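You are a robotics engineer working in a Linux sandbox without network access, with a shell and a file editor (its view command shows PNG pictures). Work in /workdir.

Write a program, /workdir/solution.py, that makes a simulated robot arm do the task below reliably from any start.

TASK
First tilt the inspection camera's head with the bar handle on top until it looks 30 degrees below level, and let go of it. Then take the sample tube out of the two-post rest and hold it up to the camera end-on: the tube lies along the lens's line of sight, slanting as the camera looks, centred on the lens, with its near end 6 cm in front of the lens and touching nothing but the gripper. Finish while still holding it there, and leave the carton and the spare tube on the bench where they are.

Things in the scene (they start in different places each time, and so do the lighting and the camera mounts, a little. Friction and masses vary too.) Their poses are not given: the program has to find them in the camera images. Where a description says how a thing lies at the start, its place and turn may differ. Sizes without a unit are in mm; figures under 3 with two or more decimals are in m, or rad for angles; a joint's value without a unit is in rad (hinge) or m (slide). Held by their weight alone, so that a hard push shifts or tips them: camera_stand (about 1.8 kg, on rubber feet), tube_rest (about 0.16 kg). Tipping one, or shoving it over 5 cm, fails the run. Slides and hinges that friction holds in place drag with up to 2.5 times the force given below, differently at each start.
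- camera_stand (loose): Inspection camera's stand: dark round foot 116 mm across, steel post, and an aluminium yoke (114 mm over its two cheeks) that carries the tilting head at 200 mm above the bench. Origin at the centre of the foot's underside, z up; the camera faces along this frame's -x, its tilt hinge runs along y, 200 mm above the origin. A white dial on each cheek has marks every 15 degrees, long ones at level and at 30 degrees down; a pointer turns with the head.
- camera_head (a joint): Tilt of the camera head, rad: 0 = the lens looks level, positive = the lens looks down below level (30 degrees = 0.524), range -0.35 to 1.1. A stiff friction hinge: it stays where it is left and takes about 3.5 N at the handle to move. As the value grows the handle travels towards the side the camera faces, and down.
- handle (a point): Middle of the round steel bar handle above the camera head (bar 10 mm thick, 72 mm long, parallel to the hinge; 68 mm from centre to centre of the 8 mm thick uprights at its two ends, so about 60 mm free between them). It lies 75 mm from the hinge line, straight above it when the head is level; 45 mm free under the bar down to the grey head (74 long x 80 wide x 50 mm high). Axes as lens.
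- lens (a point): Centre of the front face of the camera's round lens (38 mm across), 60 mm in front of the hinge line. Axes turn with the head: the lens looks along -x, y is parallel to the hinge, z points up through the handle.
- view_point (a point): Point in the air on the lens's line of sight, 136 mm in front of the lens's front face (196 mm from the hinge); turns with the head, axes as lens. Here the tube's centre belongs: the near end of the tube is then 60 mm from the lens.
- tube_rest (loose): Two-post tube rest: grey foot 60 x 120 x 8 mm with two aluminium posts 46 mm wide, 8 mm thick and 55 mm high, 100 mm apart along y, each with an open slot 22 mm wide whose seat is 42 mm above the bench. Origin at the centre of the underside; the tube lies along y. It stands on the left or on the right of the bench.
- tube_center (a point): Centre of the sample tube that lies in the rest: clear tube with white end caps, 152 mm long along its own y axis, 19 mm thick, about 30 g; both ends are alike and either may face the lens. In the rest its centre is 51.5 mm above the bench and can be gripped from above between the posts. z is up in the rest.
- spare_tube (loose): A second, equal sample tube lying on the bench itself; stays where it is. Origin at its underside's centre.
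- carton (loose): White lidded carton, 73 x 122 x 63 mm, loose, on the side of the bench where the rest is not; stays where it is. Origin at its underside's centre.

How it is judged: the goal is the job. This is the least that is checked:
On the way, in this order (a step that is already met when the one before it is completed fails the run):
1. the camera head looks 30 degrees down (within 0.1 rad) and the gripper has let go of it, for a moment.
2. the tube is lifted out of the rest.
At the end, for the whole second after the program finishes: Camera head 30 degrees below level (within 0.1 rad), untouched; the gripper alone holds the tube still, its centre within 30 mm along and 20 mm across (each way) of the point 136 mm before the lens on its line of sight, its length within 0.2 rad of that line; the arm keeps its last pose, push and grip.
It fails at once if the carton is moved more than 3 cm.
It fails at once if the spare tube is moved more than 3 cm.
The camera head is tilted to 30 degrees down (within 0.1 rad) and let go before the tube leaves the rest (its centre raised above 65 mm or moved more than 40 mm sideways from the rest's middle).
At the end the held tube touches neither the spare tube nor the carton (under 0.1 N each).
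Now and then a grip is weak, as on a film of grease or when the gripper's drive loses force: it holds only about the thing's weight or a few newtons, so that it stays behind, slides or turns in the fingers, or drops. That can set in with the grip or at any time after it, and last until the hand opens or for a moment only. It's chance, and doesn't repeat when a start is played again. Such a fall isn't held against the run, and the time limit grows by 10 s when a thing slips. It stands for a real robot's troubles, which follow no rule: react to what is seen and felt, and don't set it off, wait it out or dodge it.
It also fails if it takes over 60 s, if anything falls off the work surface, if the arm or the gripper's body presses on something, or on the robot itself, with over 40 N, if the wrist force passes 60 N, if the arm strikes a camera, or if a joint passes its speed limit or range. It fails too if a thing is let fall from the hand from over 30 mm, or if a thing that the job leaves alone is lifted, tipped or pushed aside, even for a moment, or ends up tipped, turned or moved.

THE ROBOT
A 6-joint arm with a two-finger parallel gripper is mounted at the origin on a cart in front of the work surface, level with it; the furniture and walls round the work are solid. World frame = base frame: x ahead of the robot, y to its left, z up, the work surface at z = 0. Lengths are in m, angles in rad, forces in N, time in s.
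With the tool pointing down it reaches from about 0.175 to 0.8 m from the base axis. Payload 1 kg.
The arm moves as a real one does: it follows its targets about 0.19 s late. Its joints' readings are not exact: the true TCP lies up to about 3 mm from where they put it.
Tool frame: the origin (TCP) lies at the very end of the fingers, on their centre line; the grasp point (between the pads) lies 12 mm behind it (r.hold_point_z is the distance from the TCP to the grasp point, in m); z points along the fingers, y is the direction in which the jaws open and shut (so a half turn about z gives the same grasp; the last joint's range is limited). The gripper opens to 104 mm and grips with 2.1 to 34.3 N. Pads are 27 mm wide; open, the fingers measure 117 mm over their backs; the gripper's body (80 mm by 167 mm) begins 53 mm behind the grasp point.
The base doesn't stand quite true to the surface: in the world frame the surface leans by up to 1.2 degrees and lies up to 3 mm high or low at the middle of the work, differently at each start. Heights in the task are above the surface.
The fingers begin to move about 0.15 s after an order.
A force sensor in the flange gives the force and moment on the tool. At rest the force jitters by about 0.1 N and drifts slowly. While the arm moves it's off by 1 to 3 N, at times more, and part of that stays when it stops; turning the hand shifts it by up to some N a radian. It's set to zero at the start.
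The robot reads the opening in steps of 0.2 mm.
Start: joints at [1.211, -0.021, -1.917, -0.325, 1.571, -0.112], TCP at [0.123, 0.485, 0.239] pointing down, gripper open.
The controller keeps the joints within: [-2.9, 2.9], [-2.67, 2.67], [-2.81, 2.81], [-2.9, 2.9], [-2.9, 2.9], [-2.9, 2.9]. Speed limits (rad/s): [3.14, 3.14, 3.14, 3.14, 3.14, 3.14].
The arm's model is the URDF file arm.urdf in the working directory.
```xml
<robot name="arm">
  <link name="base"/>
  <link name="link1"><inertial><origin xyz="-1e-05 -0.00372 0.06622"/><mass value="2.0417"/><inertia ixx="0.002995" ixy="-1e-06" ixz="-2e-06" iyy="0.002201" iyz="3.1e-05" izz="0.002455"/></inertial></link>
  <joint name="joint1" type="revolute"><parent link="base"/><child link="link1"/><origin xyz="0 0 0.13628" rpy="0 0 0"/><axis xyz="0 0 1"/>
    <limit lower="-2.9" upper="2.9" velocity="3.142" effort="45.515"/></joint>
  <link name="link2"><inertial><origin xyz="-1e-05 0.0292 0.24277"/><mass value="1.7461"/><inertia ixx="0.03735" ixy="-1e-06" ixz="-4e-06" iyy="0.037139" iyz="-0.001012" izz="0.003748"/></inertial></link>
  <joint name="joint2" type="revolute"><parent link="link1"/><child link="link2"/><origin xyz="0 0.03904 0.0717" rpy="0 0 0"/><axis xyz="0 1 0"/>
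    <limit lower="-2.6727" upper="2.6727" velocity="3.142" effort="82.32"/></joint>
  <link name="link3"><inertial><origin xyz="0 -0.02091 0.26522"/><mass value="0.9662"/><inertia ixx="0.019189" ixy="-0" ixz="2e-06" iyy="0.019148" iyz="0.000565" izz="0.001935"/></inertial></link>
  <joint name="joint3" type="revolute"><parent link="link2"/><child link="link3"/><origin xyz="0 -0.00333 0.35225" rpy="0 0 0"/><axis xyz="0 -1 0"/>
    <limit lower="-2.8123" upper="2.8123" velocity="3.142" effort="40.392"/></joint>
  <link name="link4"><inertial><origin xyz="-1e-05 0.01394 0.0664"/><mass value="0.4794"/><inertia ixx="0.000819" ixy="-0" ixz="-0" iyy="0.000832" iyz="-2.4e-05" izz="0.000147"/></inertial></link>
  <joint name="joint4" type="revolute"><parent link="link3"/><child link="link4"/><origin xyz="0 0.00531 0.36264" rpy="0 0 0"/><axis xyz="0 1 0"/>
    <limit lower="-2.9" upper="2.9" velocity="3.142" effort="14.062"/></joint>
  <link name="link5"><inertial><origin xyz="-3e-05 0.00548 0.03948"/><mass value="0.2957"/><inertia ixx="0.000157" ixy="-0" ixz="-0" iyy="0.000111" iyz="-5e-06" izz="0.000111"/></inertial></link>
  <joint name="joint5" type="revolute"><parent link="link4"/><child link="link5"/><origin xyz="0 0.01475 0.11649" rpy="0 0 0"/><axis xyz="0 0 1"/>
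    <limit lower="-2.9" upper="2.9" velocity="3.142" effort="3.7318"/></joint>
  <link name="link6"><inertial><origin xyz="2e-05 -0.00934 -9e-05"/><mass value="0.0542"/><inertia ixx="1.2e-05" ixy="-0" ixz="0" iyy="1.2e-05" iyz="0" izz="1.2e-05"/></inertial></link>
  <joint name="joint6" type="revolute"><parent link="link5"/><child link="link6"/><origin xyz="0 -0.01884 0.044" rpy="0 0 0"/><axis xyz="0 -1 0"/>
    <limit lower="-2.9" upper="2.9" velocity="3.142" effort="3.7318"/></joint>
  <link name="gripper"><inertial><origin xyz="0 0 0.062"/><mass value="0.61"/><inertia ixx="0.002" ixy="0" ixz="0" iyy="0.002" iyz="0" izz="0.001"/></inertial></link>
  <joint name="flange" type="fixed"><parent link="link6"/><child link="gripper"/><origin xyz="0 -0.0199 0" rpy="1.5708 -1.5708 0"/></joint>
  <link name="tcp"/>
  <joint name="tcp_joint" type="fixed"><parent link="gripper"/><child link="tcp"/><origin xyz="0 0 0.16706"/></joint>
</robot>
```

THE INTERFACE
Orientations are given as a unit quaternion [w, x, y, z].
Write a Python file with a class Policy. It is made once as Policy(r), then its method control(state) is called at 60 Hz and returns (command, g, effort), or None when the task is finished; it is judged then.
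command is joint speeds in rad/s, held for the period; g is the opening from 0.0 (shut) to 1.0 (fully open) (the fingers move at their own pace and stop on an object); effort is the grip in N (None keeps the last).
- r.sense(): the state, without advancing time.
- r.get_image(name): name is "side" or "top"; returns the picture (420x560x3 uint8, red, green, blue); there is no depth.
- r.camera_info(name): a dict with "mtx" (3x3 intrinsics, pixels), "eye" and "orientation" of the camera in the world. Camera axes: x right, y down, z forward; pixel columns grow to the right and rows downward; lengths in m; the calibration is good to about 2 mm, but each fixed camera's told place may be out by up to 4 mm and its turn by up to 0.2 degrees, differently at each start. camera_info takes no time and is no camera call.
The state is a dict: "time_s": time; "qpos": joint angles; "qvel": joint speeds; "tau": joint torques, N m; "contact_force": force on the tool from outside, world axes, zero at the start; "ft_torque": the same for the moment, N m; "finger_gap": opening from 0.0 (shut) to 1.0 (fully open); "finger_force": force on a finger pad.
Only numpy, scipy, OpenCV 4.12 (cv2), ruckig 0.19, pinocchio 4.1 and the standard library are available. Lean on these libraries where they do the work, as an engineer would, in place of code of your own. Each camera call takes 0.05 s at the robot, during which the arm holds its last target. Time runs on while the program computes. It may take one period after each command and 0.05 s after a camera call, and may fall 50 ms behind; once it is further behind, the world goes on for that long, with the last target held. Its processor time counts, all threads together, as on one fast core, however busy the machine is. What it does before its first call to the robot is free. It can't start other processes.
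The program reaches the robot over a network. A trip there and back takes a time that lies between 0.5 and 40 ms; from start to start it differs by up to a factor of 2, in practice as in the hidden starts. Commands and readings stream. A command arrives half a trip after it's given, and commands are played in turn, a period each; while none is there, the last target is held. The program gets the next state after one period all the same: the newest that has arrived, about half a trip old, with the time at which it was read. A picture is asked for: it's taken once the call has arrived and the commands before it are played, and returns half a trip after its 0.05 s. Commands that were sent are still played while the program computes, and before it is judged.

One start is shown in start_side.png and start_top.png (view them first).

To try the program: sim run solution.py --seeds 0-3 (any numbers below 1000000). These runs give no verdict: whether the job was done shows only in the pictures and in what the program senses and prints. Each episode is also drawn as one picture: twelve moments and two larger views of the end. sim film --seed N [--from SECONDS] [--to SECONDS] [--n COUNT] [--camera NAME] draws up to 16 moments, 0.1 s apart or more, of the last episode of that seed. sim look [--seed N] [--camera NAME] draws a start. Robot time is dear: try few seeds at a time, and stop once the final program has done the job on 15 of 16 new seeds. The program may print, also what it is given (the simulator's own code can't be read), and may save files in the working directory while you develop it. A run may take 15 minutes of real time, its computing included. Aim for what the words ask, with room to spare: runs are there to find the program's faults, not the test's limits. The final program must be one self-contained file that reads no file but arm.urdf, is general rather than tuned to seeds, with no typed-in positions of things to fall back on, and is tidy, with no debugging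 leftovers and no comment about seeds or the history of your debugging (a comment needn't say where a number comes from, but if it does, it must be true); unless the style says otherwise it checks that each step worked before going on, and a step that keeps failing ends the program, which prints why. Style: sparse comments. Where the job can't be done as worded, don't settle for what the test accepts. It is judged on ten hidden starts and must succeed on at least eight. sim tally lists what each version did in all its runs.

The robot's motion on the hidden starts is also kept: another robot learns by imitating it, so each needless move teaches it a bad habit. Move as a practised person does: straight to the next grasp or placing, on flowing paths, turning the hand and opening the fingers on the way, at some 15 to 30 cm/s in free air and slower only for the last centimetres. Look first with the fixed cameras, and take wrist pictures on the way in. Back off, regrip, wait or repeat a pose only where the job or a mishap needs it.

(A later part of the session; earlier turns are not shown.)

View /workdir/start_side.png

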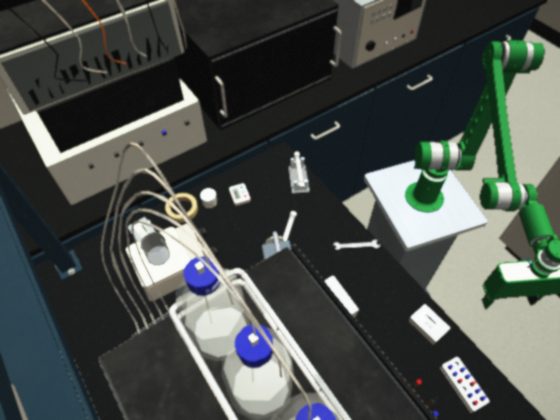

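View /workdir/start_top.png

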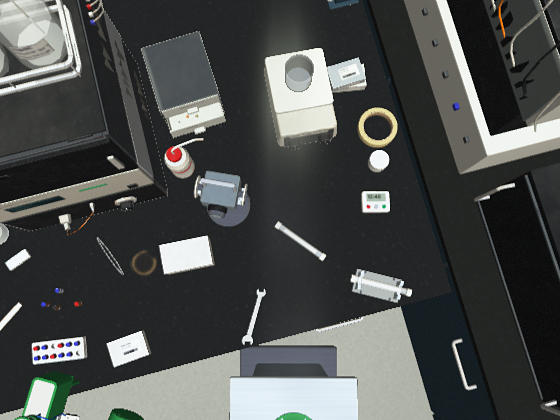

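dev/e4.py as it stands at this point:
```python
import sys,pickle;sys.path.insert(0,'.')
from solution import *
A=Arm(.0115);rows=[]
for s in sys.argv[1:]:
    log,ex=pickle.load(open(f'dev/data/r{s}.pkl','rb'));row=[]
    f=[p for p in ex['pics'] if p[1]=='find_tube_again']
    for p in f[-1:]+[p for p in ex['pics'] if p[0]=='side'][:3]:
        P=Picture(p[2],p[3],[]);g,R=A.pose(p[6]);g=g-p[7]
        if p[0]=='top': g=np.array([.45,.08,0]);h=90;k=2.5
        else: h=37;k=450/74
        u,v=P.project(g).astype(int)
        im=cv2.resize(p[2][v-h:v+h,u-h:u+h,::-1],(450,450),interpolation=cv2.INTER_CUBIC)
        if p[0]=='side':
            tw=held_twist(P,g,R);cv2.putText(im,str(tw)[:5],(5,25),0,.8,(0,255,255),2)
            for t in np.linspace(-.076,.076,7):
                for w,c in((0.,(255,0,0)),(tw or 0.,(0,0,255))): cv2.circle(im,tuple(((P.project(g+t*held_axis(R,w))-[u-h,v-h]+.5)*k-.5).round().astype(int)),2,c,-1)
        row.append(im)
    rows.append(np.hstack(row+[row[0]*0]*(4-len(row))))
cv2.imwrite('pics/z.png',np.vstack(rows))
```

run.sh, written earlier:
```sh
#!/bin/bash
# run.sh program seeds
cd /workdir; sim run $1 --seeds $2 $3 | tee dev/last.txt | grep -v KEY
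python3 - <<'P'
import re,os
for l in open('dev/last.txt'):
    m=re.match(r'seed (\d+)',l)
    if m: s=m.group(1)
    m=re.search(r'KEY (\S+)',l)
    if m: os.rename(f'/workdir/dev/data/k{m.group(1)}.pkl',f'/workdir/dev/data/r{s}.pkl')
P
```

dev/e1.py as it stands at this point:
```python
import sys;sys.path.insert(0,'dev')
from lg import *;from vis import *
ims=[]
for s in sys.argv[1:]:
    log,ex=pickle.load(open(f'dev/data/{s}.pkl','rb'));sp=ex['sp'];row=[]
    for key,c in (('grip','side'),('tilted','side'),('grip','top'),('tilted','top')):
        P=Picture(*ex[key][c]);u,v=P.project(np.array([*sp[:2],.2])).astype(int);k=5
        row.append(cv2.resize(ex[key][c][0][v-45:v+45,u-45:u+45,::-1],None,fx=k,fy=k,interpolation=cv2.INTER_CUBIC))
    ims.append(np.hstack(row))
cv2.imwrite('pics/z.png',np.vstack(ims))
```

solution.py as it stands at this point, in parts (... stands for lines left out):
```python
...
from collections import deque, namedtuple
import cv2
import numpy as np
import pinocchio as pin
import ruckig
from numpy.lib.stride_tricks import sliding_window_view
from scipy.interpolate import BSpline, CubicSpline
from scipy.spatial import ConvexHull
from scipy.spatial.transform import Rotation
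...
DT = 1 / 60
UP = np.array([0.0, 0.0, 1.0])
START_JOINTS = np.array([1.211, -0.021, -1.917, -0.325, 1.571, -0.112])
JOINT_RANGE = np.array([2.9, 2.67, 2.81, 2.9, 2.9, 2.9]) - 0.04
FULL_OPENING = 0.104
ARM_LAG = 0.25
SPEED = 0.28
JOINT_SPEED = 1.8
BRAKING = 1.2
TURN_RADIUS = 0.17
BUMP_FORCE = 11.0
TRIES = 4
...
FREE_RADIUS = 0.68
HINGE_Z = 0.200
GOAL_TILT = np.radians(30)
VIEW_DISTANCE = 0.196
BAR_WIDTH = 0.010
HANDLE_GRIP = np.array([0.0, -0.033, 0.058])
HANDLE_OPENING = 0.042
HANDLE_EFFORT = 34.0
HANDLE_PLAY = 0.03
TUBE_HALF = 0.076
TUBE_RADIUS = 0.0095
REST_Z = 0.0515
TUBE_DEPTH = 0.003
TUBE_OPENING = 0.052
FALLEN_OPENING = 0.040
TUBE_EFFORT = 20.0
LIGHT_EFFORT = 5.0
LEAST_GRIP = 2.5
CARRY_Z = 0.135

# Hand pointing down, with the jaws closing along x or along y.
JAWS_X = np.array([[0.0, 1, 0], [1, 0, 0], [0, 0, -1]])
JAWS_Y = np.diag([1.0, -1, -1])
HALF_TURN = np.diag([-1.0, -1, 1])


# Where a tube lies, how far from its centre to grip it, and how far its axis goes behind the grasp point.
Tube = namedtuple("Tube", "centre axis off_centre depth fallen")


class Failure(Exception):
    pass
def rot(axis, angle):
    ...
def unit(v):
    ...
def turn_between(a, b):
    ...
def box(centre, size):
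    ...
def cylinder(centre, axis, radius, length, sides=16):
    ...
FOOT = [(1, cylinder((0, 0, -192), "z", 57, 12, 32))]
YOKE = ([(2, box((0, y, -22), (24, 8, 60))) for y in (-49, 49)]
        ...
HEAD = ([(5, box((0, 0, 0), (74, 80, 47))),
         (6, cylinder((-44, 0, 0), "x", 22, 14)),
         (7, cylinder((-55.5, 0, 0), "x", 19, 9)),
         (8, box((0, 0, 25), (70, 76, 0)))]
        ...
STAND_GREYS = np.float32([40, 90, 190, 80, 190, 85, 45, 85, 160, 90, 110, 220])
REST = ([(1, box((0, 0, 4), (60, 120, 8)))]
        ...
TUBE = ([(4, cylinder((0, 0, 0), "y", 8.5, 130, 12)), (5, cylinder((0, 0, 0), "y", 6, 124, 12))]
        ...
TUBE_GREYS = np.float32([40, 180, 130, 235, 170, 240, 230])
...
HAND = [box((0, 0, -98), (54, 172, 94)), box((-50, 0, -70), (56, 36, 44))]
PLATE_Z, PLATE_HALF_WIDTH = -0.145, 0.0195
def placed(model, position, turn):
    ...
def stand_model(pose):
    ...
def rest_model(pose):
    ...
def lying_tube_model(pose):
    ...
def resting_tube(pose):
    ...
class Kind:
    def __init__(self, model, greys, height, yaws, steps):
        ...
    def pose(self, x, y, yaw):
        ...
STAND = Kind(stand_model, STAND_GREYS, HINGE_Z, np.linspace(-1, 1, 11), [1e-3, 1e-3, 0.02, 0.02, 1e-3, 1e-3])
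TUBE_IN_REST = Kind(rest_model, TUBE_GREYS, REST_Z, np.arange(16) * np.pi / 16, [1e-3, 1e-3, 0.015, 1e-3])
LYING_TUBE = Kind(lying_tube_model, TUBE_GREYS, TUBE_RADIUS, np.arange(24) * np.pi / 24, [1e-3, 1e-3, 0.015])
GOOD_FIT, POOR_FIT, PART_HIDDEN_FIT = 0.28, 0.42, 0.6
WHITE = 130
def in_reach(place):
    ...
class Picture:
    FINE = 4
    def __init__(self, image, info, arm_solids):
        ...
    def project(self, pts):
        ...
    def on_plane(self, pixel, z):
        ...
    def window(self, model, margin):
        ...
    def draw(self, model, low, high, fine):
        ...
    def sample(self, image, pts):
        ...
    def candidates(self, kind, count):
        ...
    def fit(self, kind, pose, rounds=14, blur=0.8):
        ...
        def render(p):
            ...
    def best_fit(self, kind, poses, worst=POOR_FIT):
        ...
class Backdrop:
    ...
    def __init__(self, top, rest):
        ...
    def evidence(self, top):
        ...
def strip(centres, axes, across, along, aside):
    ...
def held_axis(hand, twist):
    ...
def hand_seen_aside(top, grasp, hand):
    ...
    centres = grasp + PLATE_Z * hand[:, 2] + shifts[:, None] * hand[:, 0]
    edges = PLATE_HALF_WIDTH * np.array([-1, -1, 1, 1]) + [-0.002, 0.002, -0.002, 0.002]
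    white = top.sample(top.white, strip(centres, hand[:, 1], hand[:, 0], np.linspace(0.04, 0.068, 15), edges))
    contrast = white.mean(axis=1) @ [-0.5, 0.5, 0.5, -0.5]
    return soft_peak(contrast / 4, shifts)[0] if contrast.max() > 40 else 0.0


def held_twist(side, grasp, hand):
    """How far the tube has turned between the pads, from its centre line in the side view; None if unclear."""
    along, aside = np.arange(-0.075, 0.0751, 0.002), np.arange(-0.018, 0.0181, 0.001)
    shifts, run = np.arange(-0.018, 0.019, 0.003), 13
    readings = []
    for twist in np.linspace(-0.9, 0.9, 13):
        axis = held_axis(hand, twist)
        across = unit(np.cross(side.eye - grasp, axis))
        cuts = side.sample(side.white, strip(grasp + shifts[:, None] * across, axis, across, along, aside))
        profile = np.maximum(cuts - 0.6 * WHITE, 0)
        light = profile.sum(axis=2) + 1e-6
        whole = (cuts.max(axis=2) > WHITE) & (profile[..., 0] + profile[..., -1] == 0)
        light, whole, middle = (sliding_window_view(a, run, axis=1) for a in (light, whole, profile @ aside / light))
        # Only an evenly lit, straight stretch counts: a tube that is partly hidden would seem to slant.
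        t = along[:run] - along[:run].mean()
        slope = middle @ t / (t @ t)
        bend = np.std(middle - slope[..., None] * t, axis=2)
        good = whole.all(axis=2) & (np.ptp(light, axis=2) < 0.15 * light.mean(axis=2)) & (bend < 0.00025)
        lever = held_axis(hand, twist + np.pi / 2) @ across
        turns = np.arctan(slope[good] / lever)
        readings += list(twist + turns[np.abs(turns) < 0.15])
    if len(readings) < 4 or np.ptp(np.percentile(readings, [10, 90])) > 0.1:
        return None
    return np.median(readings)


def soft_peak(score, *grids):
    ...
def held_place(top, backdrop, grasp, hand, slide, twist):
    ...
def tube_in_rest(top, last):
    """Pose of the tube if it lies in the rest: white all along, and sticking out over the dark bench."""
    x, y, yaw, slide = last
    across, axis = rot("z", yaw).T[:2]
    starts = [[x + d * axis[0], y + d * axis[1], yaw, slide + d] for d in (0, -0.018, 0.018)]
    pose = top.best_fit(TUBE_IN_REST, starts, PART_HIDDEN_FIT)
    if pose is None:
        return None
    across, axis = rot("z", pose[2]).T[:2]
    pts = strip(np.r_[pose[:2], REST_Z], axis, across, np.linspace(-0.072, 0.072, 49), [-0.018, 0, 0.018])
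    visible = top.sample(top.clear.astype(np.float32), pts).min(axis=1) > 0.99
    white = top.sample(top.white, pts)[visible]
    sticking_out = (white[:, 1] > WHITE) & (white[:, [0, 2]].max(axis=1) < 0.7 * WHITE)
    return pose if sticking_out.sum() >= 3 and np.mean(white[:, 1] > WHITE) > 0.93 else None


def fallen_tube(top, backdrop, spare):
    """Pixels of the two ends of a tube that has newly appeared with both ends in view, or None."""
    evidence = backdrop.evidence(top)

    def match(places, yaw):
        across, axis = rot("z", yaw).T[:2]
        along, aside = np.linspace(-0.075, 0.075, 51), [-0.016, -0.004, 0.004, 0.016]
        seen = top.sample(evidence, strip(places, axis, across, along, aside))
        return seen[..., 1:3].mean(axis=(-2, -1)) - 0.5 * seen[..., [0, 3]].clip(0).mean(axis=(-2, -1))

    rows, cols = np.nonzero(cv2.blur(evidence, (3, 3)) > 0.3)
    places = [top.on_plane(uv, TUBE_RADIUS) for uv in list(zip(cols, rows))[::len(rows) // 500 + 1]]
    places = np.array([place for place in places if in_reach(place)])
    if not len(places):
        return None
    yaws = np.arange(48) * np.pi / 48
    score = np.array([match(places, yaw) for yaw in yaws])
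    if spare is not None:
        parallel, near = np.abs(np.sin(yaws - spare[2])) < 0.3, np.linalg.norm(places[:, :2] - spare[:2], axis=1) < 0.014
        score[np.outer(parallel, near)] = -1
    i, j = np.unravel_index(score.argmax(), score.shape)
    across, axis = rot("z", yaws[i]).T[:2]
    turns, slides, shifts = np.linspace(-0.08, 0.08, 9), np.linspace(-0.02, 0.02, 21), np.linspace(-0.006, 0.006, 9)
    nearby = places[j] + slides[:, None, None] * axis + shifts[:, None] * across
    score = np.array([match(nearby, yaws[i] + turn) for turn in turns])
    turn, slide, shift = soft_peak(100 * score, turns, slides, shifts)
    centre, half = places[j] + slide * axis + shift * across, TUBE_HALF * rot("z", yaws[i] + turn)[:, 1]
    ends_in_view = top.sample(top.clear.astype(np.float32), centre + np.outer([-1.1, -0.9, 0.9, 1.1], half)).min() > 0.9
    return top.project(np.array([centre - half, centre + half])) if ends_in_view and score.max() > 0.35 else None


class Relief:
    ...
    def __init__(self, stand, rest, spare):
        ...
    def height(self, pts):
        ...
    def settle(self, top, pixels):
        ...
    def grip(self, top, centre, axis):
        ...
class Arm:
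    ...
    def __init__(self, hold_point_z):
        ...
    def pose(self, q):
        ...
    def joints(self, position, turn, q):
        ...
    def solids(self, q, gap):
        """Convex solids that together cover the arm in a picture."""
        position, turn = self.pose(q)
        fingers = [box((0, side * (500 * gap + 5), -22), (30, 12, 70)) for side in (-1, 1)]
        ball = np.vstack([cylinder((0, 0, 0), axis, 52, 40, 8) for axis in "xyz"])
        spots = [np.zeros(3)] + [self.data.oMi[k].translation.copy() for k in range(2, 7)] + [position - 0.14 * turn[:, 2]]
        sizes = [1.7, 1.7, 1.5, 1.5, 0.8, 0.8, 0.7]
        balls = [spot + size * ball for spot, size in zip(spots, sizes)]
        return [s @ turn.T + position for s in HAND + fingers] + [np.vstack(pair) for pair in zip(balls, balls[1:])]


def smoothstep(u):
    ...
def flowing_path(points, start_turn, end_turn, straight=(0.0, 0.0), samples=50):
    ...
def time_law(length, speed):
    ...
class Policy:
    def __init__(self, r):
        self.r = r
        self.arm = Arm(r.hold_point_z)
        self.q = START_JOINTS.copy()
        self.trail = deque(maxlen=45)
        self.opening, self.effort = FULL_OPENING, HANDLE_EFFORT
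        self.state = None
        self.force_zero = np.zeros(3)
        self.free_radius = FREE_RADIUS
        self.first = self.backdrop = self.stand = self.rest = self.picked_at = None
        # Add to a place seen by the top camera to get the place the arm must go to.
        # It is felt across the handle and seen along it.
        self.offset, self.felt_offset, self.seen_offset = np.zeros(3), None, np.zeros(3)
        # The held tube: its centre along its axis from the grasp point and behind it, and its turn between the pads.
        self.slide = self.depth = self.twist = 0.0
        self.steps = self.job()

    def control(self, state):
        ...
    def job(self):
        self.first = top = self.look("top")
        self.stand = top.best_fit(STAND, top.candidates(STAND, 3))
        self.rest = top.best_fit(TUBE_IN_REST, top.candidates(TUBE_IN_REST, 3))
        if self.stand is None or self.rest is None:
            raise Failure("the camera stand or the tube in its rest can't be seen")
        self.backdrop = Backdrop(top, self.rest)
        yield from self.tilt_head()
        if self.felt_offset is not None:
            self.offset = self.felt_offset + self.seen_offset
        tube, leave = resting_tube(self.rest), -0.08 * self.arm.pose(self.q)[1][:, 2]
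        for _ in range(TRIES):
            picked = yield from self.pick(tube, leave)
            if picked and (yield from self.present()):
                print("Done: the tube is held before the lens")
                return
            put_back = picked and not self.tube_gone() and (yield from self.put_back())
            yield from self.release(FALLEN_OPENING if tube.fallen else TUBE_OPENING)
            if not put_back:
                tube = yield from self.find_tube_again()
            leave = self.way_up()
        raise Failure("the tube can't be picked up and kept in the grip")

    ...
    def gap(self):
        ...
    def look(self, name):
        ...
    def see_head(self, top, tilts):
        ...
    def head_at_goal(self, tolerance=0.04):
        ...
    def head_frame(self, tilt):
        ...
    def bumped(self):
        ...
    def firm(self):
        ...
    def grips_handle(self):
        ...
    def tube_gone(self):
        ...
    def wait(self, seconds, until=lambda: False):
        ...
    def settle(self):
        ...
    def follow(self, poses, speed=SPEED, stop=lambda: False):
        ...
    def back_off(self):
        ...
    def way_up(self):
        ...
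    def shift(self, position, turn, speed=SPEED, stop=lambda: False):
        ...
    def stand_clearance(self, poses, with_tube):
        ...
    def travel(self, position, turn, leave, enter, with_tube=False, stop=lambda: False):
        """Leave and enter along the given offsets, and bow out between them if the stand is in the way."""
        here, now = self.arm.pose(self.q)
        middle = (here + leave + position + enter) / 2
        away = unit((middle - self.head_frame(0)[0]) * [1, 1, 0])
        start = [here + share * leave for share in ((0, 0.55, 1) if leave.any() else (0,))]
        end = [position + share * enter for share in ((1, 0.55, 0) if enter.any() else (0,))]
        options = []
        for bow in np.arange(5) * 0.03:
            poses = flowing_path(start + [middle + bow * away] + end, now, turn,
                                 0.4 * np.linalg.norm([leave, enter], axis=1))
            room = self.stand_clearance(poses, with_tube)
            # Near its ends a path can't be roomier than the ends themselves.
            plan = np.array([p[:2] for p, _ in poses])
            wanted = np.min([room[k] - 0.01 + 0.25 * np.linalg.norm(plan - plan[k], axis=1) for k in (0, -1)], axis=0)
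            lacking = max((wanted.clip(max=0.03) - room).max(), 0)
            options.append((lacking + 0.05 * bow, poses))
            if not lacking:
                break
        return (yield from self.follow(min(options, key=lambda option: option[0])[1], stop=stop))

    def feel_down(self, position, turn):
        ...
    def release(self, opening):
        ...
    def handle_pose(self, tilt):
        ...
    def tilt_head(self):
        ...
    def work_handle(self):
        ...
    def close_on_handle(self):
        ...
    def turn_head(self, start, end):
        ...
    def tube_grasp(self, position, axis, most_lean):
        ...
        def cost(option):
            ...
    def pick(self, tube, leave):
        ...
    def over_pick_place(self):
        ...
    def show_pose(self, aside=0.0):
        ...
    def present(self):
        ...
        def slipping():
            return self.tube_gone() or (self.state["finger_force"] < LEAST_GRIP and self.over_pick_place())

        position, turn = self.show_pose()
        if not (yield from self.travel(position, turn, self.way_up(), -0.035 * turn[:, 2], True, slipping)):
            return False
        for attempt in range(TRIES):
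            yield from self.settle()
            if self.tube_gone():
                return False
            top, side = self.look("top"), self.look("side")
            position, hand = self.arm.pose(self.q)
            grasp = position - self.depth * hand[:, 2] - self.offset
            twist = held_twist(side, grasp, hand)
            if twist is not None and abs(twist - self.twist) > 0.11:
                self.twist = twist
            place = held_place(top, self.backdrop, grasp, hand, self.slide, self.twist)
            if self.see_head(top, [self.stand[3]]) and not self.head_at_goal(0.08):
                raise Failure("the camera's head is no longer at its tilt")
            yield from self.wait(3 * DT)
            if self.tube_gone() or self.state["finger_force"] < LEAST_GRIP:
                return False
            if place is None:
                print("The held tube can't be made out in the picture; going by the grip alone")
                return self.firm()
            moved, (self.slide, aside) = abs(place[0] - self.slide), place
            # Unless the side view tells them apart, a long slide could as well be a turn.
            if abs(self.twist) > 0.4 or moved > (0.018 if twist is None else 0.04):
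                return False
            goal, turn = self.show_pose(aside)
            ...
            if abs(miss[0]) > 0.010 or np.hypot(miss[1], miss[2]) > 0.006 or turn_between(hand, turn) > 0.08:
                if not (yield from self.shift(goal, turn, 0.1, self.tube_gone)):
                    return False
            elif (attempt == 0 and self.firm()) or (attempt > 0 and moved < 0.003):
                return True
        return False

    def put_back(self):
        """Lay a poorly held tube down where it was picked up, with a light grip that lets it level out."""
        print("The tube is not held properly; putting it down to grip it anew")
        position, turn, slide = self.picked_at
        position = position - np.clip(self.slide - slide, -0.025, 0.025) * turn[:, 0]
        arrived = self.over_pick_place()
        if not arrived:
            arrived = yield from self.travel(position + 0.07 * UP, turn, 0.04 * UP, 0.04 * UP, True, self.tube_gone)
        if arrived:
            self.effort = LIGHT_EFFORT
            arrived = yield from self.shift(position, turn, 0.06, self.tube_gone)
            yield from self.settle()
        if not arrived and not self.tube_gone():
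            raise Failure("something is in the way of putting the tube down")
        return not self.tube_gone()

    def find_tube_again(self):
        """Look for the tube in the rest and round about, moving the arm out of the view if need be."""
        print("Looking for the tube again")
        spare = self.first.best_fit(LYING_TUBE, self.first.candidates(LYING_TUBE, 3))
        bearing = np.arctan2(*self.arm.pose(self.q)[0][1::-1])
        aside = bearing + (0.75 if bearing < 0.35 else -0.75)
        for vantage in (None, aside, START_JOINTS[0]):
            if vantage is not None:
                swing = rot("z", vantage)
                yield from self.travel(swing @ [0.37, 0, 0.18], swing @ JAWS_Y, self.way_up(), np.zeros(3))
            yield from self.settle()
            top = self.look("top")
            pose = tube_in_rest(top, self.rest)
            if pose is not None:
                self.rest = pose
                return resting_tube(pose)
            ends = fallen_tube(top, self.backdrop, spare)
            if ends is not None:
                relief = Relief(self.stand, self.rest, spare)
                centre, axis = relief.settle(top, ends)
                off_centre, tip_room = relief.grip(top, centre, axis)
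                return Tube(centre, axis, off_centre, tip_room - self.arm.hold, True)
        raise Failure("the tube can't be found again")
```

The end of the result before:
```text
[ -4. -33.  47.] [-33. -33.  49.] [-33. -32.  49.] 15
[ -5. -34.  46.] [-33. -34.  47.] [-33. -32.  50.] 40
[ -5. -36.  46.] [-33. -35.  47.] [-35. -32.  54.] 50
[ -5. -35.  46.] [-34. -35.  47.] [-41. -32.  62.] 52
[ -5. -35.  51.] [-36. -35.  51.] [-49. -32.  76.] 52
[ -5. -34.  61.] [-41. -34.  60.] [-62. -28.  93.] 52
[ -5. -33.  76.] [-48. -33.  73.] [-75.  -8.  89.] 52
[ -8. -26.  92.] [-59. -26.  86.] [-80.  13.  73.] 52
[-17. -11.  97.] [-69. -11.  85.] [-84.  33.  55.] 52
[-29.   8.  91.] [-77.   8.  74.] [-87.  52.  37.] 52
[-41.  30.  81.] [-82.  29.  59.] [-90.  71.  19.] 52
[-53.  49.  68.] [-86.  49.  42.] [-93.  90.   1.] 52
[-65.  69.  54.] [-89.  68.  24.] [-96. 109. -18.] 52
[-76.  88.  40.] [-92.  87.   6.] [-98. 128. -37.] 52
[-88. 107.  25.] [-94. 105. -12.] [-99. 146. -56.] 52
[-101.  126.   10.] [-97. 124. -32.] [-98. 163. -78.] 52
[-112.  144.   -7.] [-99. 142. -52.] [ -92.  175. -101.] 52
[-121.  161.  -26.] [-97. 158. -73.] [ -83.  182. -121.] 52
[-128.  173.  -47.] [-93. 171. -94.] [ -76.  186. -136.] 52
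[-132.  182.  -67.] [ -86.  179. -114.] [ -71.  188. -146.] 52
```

```bash
cd /workdir; python3 - <<'E'
s=open('solution.py').read()
def rep(a,b):
    global s
    assert s.count(a)==1,(a,s.count(a)); s=s.replace(a,b)
rep('''        middle = (here + leave + position + enter) / 2
''','''        middle = (here + leave + position + enter) / 2
        middle[2] += 0.3 * abs((here + leave - position - enter)[2])
''')
rep('''"""Leave and enter along the given offsets, and bow out between them if the stand is in the way."""''','''"""Leave and enter along the given offsets, in an arch that bows out if the stand is in the way."""''')
rep('''        parallel, near = np.abs(np.sin(yaws - spare[2])) < 0.3, np.linalg.norm(places[:, :2] - spare[:2], axis=1) < 0.014
''','''        parallel = np.abs(np.sin(yaws - spare[2])) < 0.3
        near = np.linalg.norm(places[:, :2] - spare[:2], axis=1) < 0.014
''')
rep('''        spots = [np.zeros(3)] + [self.data.oMi[k].translation.copy() for k in range(2, 7)] + [position - 0.14 * turn[:, 2]]
''','''        joints = [self.data.oMi[k].translation.copy() for k in range(2, 7)]
        spots = [np.zeros(3), *joints, position - 0.14 * turn[:, 2]]
''')
rep('''    x, y, yaw, slide = last
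    across, axis = rot("z", yaw).T[:2]
''','''    x, y, yaw, slide = last
    axis = rot("z", yaw)[:, 1]
''')
rep("HALF_TURN = np.diag([-1.0, -1, 1])\n\n\n","HALF_TURN = np.diag([-1.0, -1, 1])\n\n")
open('solution.py','w').write(s)
E
cat > dev/t10.py <<'E'
import sys;sys.path.insert(0,'.')
from solution import *
from scipy.spatial import cKDTree
np.set_printoptions(precision=3,suppress=True,linewidth=200)
class Rb: hold_point_z=.0115
def fill(b,h):
    lo,hi=b.min(0),b.max(0);return np.stack(np.meshgrid(*[np.linspace(l,u,int((u-l)/h)+2) for l,u in zip(lo,hi)]),-1).reshape(-1,3)
rng=np.random.default_rng(0);res=[]
body=np.vstack([fill(b,.014) for b in HAND]);fing=lambda o:np.vstack([fill(box((0,k*(o/2+4),-20),(27,8,64)),.007) for k in(-1,1)])
for n in range(250):
    st=np.array([rng.uniform(.57,.70),rng.uniform(-.1,.17),rng.uniform(-.33,.33),rng.uniform(-.2,.22),0,0])
    while 1:
        c=np.array([rng.uniform(.35,.63),.04+rng.choice([-1,1])*rng.uniform(.12,.33)]);d=c-[.612,.329]
        if np.linalg.norm(c-st[:2])>.19 and np.hypot(*c)<.66 and max(-d@[.966,.259],-d@[-.259,.966])>.06:break
    rest=np.r_[c,rng.uniform(-1.1,1.1),0]
    P=Policy(Rb());P.stand=st;P.state=dict(contact_force=np.zeros(3),finger_gap=.18,finger_force=20,qvel=np.zeros(6));A=P.arm
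    def tree(t):
        S=rot('z',st[2]);H=np.r_[st[:2],.2];return cKDTree(np.vstack([fill(p,.005)@(S@rot('y',-t)).T+H for _,p in HEAD]+[fill(p,.005)@S.T+H for _,p in YOKE]))
    def run(g,T,pts):
        qs=[]
        for _ in g: qs.append(P.q)
        qs=np.array(qs);W=np.array([pts@R.T+p for p,R in map(A.pose,qs[::4])]);d=W[...,:2]-[.612,.329]
        return [T.query(W.reshape(-1,3),distance_upper_bound=.05)[0].min(),np.maximum(-d@[.966,.259],-d@[-.259,.966]).min(),abs(np.diff(qs,axis=0)).max()*60,len(qs)/60,abs(qs[:,2]).max()]
    try:
        p,R=P.handle_pose(st[3]);a=run(P.travel(p,R,np.zeros(3),-.085*R[:,2]),tree(st[3]),np.vstack([body,fing(42)]))
        P.q=A.joints(*P.handle_pose(.554),P.q);st[3]=.524;T=tree(.524)
        b=run(P.pick(resting_tube(rest),-.08*A.pose(P.q)[1][:,2]),T,np.vstack([body,fing(52)]))
        p,R=P.show_pose();c2=run(P.travel(p,R,P.way_up(),-.035*R[:,2],True),T,np.vstack([body,fill(box((0,0,0),(152,19,19)),.01)]))
        res.append([a,b,c2])
        if min(a[0],b[0],c2[0])<.009 or min(b[1],c2[1])<.01: print(n,st[:3],rest[:3],np.array([a,b,c2])[:,:2].ravel())
    except Failure as e: print(n,'FAIL',e,st,rest)
res=np.array(res);print(res.min(0),'\n',res.max(0))
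E
OMP_NUM_THREADS=1 python3 dev/t10.py
```

```text
206 [ 0.693  0.043 -0.237] [ 0.588  0.25  -0.351] [0.014 0.104 0.019 0.04    inf 0.005]
230 [0.577 0.086 0.305] [ 0.551  0.301 -0.117] [0.015 0.106 0.019 0.007 0.043 0.007]
234 [ 0.688  0.091 -0.092] [ 0.547  0.311 -1.001] [ 0.014  0.07   0.019  0.031    inf -0.008]
[[ 0.013  0.039  0.561  2.85   1.931]
 [ 0.014  0.007  0.611  2.067  1.879]
 [ 0.035 -0.008  0.631  1.55   2.26 ]] 
 [[0.016 0.18  1.06  3.883 2.112]
 [0.019 0.402 1.725 3.45  2.538]
 [  inf 0.32  1.805 3.1   2.73 ]]
```

```bash
cd /workdir; sim run solution.py --seeds 2000-2015 | tee dev/final.txt | grep -v drawn; cat > dev/mont.py <<'E'
import re,cv2,numpy as np,sys
fs=re.findall(r'seed (\d+) drawn, picture: (\S+)',open('dev/final.txt').read());ims=[]
for s,f in fs:
    im=cv2.imread(f)[675:];a=np.hstack([im[130:350,170:410],im[150:370,820:1060]]);a=cv2.resize(a,None,fx=1.3,fy=1.3,interpolation=cv2.INTER_CUBIC);cv2.putText(a,s,(5,22),0,.7,(0,255,255),2);ims.append(a)
ims+=[ims[0]*0]*(-len(ims)%3)
cv2.imwrite('pics/z.png',np.vstack([np.hstack(ims[i:i+3]) for i in range(0,len(ims),3)]))
E
python3 dev/mont.py
```

View /workdir/pics/z.png

```text
seed 2000: ran (13.09 s, 0.17 s of it while the program computed)
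  peaks (forces smoothed over 0.04 s; joint_speed as a share of its limit): {'wrist_N': 7.2, 'joint_speed': 0.38}
  printed:
    Done: the tube is held before the lens
seed 2001: ran (43.41 s, 0.6 s of it while the program computed)
  peaks (forces smoothed over 0.04 s; joint_speed as a share of its limit): {'wrist_N': 9.63, 'joint_speed': 0.43}
  printed:
    The tube is not held properly; putting it down to grip it anew
    The tube is not held properly; putting it down to grip it anew
    The tube is not held properly; putting it down to grip it anew
    The tube is not held properly; putting it down to grip it anew
    Stopped: the tube can't be picked up and kept in the grip
seed 2002: ran (13.72 s, 0.29 s of it while the program computed)
  peaks (forces smoothed over 0.04 s; joint_speed as a share of its limit): {'wrist_N': 5.58, 'joint_speed': 0.38}
  printed:
    Done: the tube is held before the lens
seed 2003: ran (12.53 s, 0.23 s of it while the program computed)
  peaks (forces smoothed over 0.04 s; joint_speed as a share of its limit): {'wrist_N': 5.3, 'joint_speed': 0.39}
  printed:
    Done: the tube is held before the lens
seed 2004: ran (13.07 s, 0.28 s of it while the program computed)
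  peaks (forces smoothed over 0.04 s; joint_speed as a share of its limit): {'wrist_N': 6.95, 'joint_speed': 0.51}
  printed:
    Done: the tube is held before the lens
seed 2005: ran (13.64 s, 0.4 s of it while the program computed)
  peaks (forces smoothed over 0.04 s; joint_speed as a share of its limit): {'wrist_N': 7.84, 'joint_speed': 0.51}
  printed:
    Done: the tube is held before the lens
seed 2006: ran (14.28 s, 0.28 s of it while the program computed)
  peaks (forces smoothed over 0.04 s; joint_speed as a share of its limit): {'wrist_N': 8.84, 'joint_speed': 0.57}
  printed:
    Done: the tube is held before the lens
seed 2007: ran (13.52 s, 0.24 s of it while the program computed)
  peaks (forces smoothed over 0.04 s; joint_speed as a share of its limit): {'wrist_N': 8.11, 'joint_speed': 0.57}
  printed:
    Done: the tube is held before the lens
seed 2008: ran (15.78 s, 0.38 s of it while the program computed)
  peaks (forces smoothed over 0.04 s; joint_speed as a share of its limit): {'wrist_N': 7.77, 'joint_speed': 0.54}
  printed:
    The tube is not held properly; putting it down to grip it anew
    Done: the tube is held before the lens
seed 2009: ran (14.17 s, 0.35 s of it while the program computed)
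  peaks (forces smoothed over 0.04 s; joint_speed as a share of its limit): {'wrist_N': 4.08, 'joint_speed': 0.57}
  printed:
    Done: the tube is held before the lens
seed 2010: ran (37.51 s, 0.33 s of it while the program computed)
  peaks (forces smoothed over 0.04 s; joint_speed as a share of its limit): {'wrist_N': 11.23, 'joint_speed': 0.37}
  printed:
    The tube is not held properly; putting it down to grip it anew
    The tube is not held properly; putting it down to grip it anew
    The tube is not held properly; putting it down to grip it anew
    The tube is not held properly; putting it down to grip it anew
    Stopped: the tube can't be picked up and kept in the grip
seed 2011: ran (12.94 s, 0.28 s of it while the program computed)
  peaks (forces smoothed over 0.04 s; joint_speed as a share of its limit): {'wrist_N': 9.27, 'joint_speed': 0.38}
  printed:
    Done: the tube is held before the lens
seed 2012: ran (12.66 s, 0.19 s of it while the program computed)
  peaks (forces smoothed over 0.04 s; joint_speed as a share of its limit): {'wrist_N': 3.54, 'joint_speed': 0.5}
  printed:
    Done: the tube is held before the lens
seed 2013: ran (13.64 s, 0.3 s of it while the program computed)
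  peaks (forces smoothed over 0.04 s; joint_speed as a share of its limit): {'wrist_N': 8.85, 'joint_speed': 0.35}
  printed:
    Done: the tube is held before the lens
seed 2014: ran (13.38 s, 0.22 s of it while the program computed)
  peaks (forces smoothed over 0.04 s; joint_speed as a share of its limit): {'wrist_N': 8.57, 'joint_speed': 0.37}
  printed:
    Done: the tube is held before the lens
seed 2015: ran (13.31 s, 0.28 s of it while the program computed)
  peaks (forces smoothed over 0.04 s; joint_speed as a share of its limit): {'wrist_N': 9.76, 'joint_speed': 0.5}
  printed:
    Done: the tube is held before the lens
16 run
```

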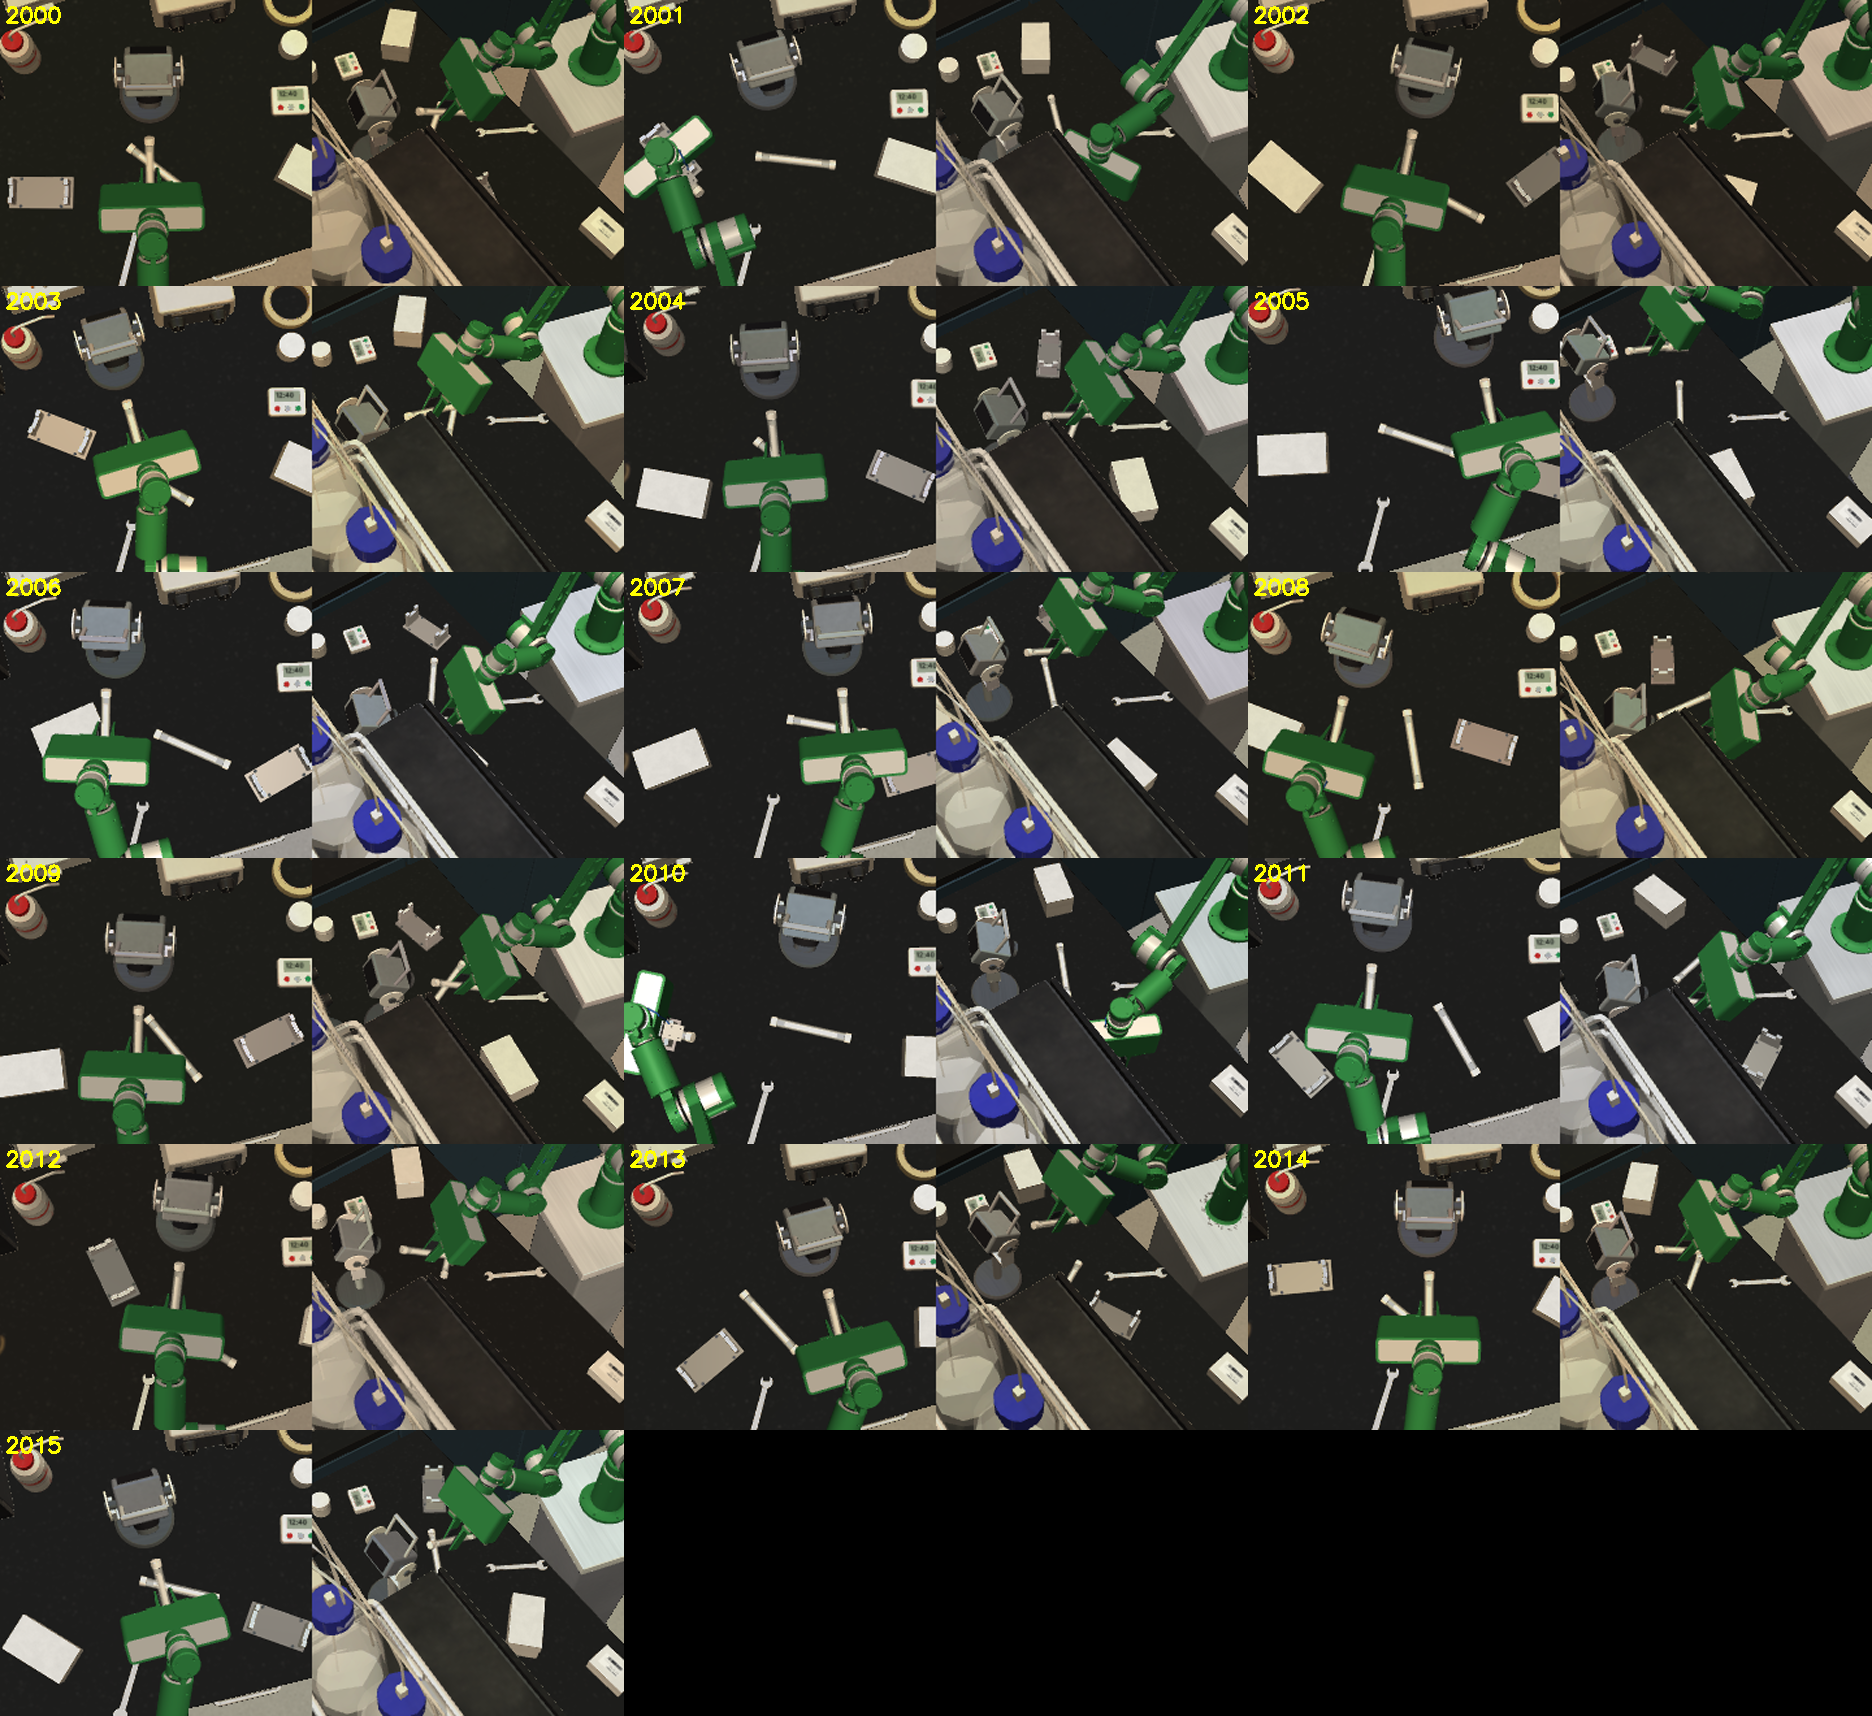

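```bash
cd /workdir; cat solution.py dev/wrap.py | sed 's/^TRIES = 4/TRIES = 1/' > dev/p.py; dev/run.sh dev/p.py 2001,2010,2006 | grep -v -e drawn -e close_on -e ' fit '; python3 dev/e4.py 2001 2010
```

View /workdir/pics/z.png

```text
seed 2001: ran (16.94 s, 0.28 s of it while the program computed)
  peaks (forces smoothed over 0.04 s; joint_speed as a share of its limit): {'wrist_N': 9.51, 'joint_speed': 0.42}
  printed:
      4.30-5.93 turn_head -> True gap 8.4 ff 34.1
      6.32-9.38 pick -> True gap 18.7 ff 20.0
        held_twist 0.8941080157150035 0.025s
        held_place [np.float64(0.012327366205561395), np.float64(-0.005149072841942791)] 0.020s
      9.38-11.90 present -> False gap 18.7 ff 20.0
    The tube is not held properly; putting it down to grip it anew
      11.90-15.37 put_back -> True gap 18.9 ff 5.0
    Stopped: the tube can't be picked up and kept in the grip
        offset [-0.1483 -2.0486  0.0023] q [ 0.35  0.44 -2.02 -0.9   1.57 -0.34] t 15.6
seed 2010: ran (17.58 s, 0.22 s of it while the program computed)
  peaks (forces smoothed over 0.04 s; joint_speed as a share of its limit): {'wrist_N': 6.69, 'joint_speed': 0.37}
  printed:
      4.32-5.68 turn_head -> True gap 8.4 ff 34.0
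      6.02-9.15 pick -> True gap 18.9 ff 19.5
        held_twist 0.9317761662139752 0.025s
        held_place [np.float64(0.05350081736872221), np.float64(0.00591784358730691)] 0.024s
      9.15-12.11 present -> False gap 18.9 ff 20.0
    The tube is not held properly; putting it down to grip it anew
      12.11-16.01 put_back -> True gap 18.9 ff 5.0
    Stopped: the tube can't be picked up and kept in the grip
        offset [ 1.6758 -1.8216 -0.0015] q [ 0.45  0.43 -2.04 -0.9   1.57 -0.92] t 16.24
seed 2006: ran (14.25 s, 0.25 s of it while the program computed)
  peaks (forces smoothed over 0.04 s; joint_speed as a share of its limit): {'wrist_N': 8.84, 'joint_speed': 0.57}
  printed:
      4.12-5.81 turn_head -> True gap 8.2 ff 34.0
      6.21-9.36 pick -> True gap 18.9 ff 19.2
        held_twist None 0.025s
        held_place [np.float64(0.0020685983049315375), np.float64(0.0022358941465705612)] 0.024s
      9.36-12.91 present -> True gap 18.9 ff 20.0
    Done: the tube is held before the lens
        offset [-5.8136  1.8692 -0.0021] q [ 0.23  0.43 -2.34 -1.71  1.42  0.26] t 12.91
3 run
```

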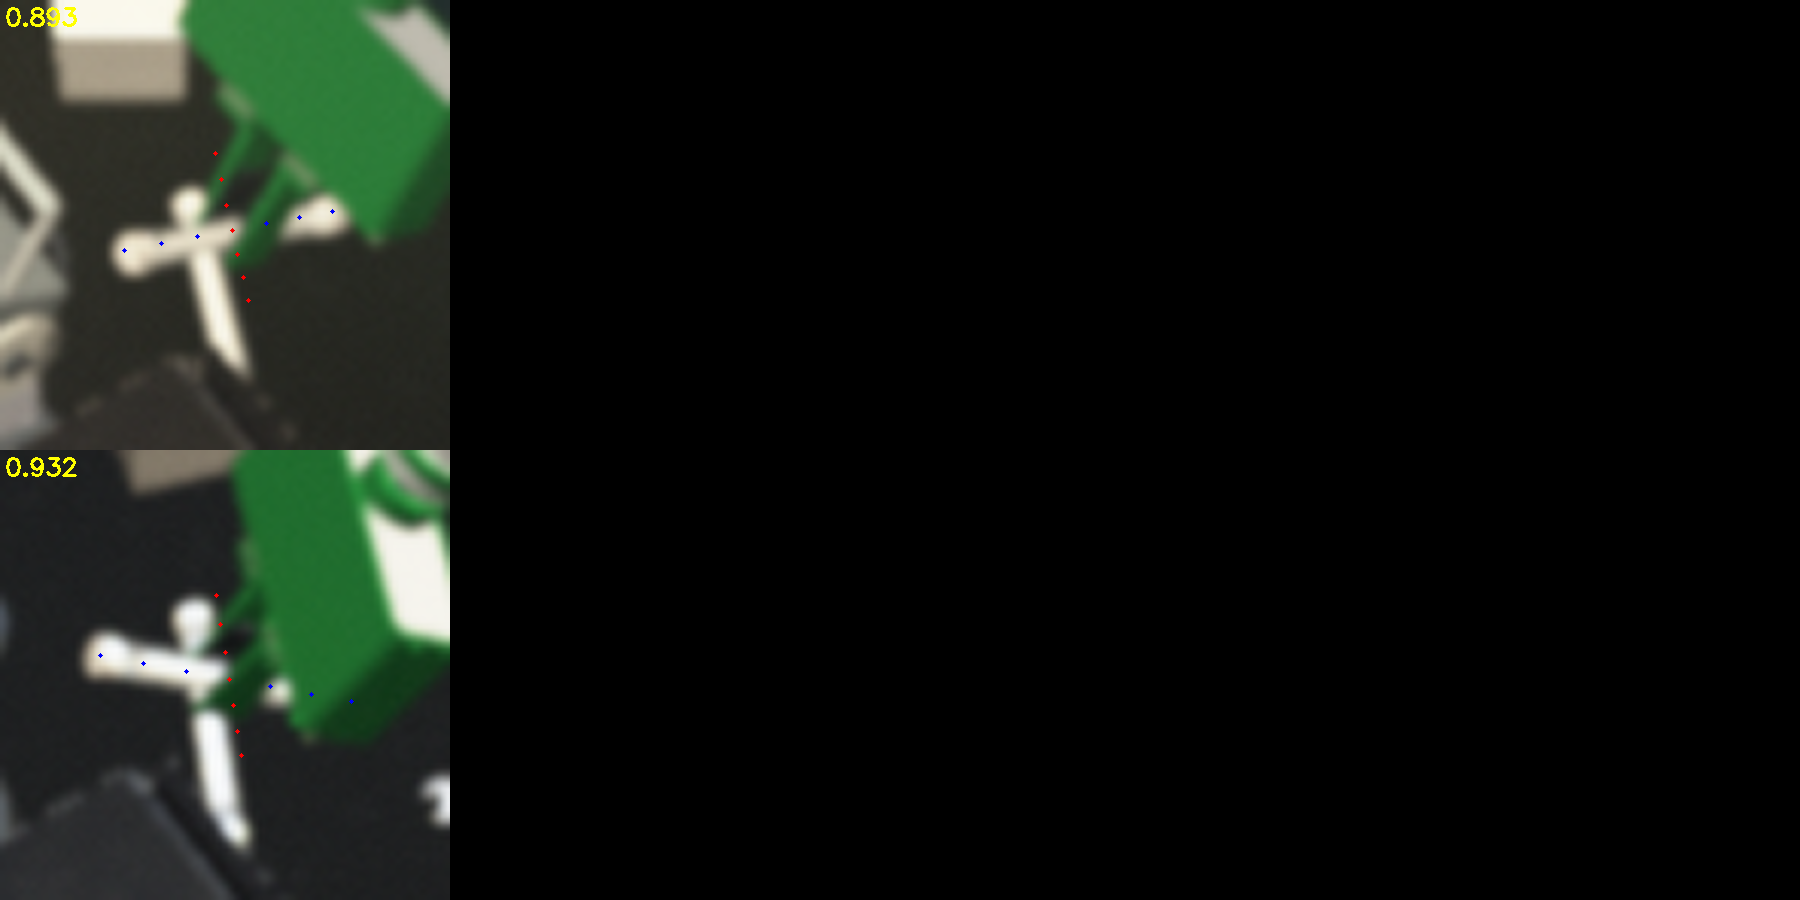

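```bash
cd /workdir; python3 - <<'E'
s=open('solution.py').read()
def rep(a,b):
    global s
    assert s.count(a)==1,(a,s.count(a)); s=s.replace(a,b)
rep("def held_twist(side, grasp, hand):","def held_twist(side, before, grasp, hand):")
rep('''        cuts = side.sample(side.white, strip(grasp + shifts[:, None] * across, axis, across, along, aside))
''','''        pts = strip(grasp + shifts[:, None] * across, axis, across, along, aside)
        cuts, behind = side.sample(side.white, pts), side.sample(before.white, pts)
''')
rep('''(profile[..., 0] + profile[..., -1] == 0)
''','''(profile[..., 0] + profile[..., -1] == 0)
        whole &= behind.max(axis=2) < 0.8 * WHITE
''')
rep('''        self.first = top = self.look("top")
''','''        self.first = {name: self.look(name) for name in ("top", "side")}
        top = self.first["top"]
''')
rep("held_twist(side, grasp, hand)","held_twist(side, self.first[\"side\"], grasp, hand)")
rep('''        spare = self.first.best_fit(LYING_TUBE, self.first.candidates(LYING_TUBE, 3))
''','''        spare = self.first["top"].best_fit(LYING_TUBE, self.first["top"].candidates(LYING_TUBE, 3))
''')
rep("self.rest = self.picked_at = None","self.rest = self.picked_at = self.rejected = None")
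rep('''(0.018 if twist is None else 0.04):
                return False
''','''(0.018 if twist is None else 0.04):
                return attempt == 0 and self.picture_misleads()
''')
rep('''    def put_back(self):''','''    def picture_misleads(self):
        """A slip doesn't repeat exactly, so the same reading after a fresh, firm grip is the picture's fault."""
        last, self.rejected = self.rejected, np.array([self.slide, self.twist])
        same = last is not None and np.all(np.abs(self.rejected - last) < [0.004, 0.06]) and self.firm()
        if same:
            print("The picture of the held tube is misleading; going by the grip alone")
        return same

    def put_back(self):''')
open('solution.py','w').write(s)
E
cat > dev/t11.py <<'E'
import sys,pickle,glob;sys.path.insert(0,'.')
from solution import *
np.set_printoptions(precision=3,suppress=True)
C=Kind(lambda p:placed([(1,box((0,0,31),(73,122,62))),(2,box((0,0,63),(73,122,0)))],np.r_[p[:2],0],rot('z',p[2])),np.float32([40,130,235]),.06,np.arange(16)*np.pi/16,[1e-3,1e-3,.015]);o=[]
for f in sorted(glob.glob('dev/data/r*.pkl')):
    log,ex=pickle.load(open(f,'rb'))
    if 'pics' not in ex: continue
    p=ex['pics'][0];P=Picture(p[2],p[3],[]);c=P.best_fit(C,P.candidates(C,3));sp=ex['sp'];hd=rot('z',sp[2])@rot('y',-.524)
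    d=lambda t,c,h:np.linalg.norm(np.maximum(abs((np.r_[sp[:2],.2]-t*hd[:,0]-np.r_[c[:2],0])@rot('z',c[2]))[:2]-h,0))
    o.append((round(1e3*min(d(t,c,[.0365,.061]) for t in(.245,.272))),round(1e3*d(.272,ex['rp'],[.023,.054])),f[9:-4]))
print(sorted(o)[:8]);print(sorted(o,key=lambda a:a[1])[:5])
E
python3 dev/t11.py;  cat solution.py dev/wrap.py > dev/p.py; dev/run.sh dev/p.py 2001,2010,2005 | grep -v -e drawn -e close_on -e ' fit '; python3 dev/t11.py
```

```text
[(32, 264, 'r2006'), (47, 219, 'r7'), (64, 289, 'r12'), (88, 213, 'r2'), (92, 152, 'r109'), (92, 341, 'r3'), (100, 323, 'r107'), (110, 143, 'r103')]
[(386, 0, 'r104'), (281, 25, 'r14'), (389, 65, 'r15'), (226, 71, 'r101'), (319, 71, 'r110')]
seed 2001: ran (13.35 s, 0.31 s of it while the program computed)
  peaks (forces smoothed over 0.04 s; joint_speed as a share of its limit): {'wrist_N': 9.54, 'joint_speed': 0.42}
  printed:
      4.38-6.01 turn_head -> True gap 8.4 ff 34.1
      6.42-9.48 pick -> True gap 18.7 ff 20.0
        held_twist None 0.035s
        held_place [np.float64(-5.8531387158479916e-05), np.float64(-0.0010181994671055873)] 0.020s
      9.48-12.01 present -> True gap 18.7 ff 20.0
    Done: the tube is held before the lens
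        offset [-0.1486 -2.0471  0.0022] q [-0.17  0.36 -2.45 -1.71  1.79 -0.4 ] t 12.01
seed 2010: ran (13.58 s, 0.25 s of it while the program computed)
  peaks (forces smoothed over 0.04 s; joint_speed as a share of its limit): {'wrist_N': 6.69, 'joint_speed': 0.37}
  printed:
      4.42-5.81 turn_head -> True gap 8.4 ff 34.0
      6.13-9.27 pick -> True gap 18.9 ff 19.5
        held_twist None 0.038s
        held_place [np.float64(-0.003318184288247945), np.float64(-0.001903603961010898)] 0.027s
      9.27-12.24 present -> True gap 18.9 ff 20.0
    Done: the tube is held before the lens
        offset [ 1.6793 -1.799  -0.0014] q [-0.02  0.39 -2.47 -1.81  1.51  0.11] t 12.24
seed 2005: ran (13.77 s, 0.43 s of it while the program computed)
  peaks (forces smoothed over 0.04 s; joint_speed as a share of its limit): {'wrist_N': 7.84, 'joint_speed': 0.51}
  printed:
      4.92-6.70 turn_head -> True gap 8.2 ff 34.0
      7.11-9.99 pick -> True gap 18.9 ff 19.8
        held_twist -0.009751663229706595 0.036s
        held_place [np.float64(-0.0023196387354398602), np.float64(-0.0014637499403431467)] 0.024s
      9.99-12.43 present -> True gap 18.9 ff 20.0
    Done: the tube is held before the lens
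        offset [-2.1631  0.6809  0.001 ] q [-0.44  0.38 -2.34 -1.56  1.88 -0.61] t 12.43
3 run
[(32, 264, 'r2006'), (47, 219, 'r7'), (64, 289, 'r12'), (88, 213, 'r2'), (92, 152, 'r109'), (92, 341, 'r3'), (100, 323, 'r107'), (110, 143, 'r103')]
[(386, 0, 'r104'), (281, 25, 'r14'), (305, 28, 'r2005'), (389, 65, 'r15'), (226, 71, 'r101')]
```

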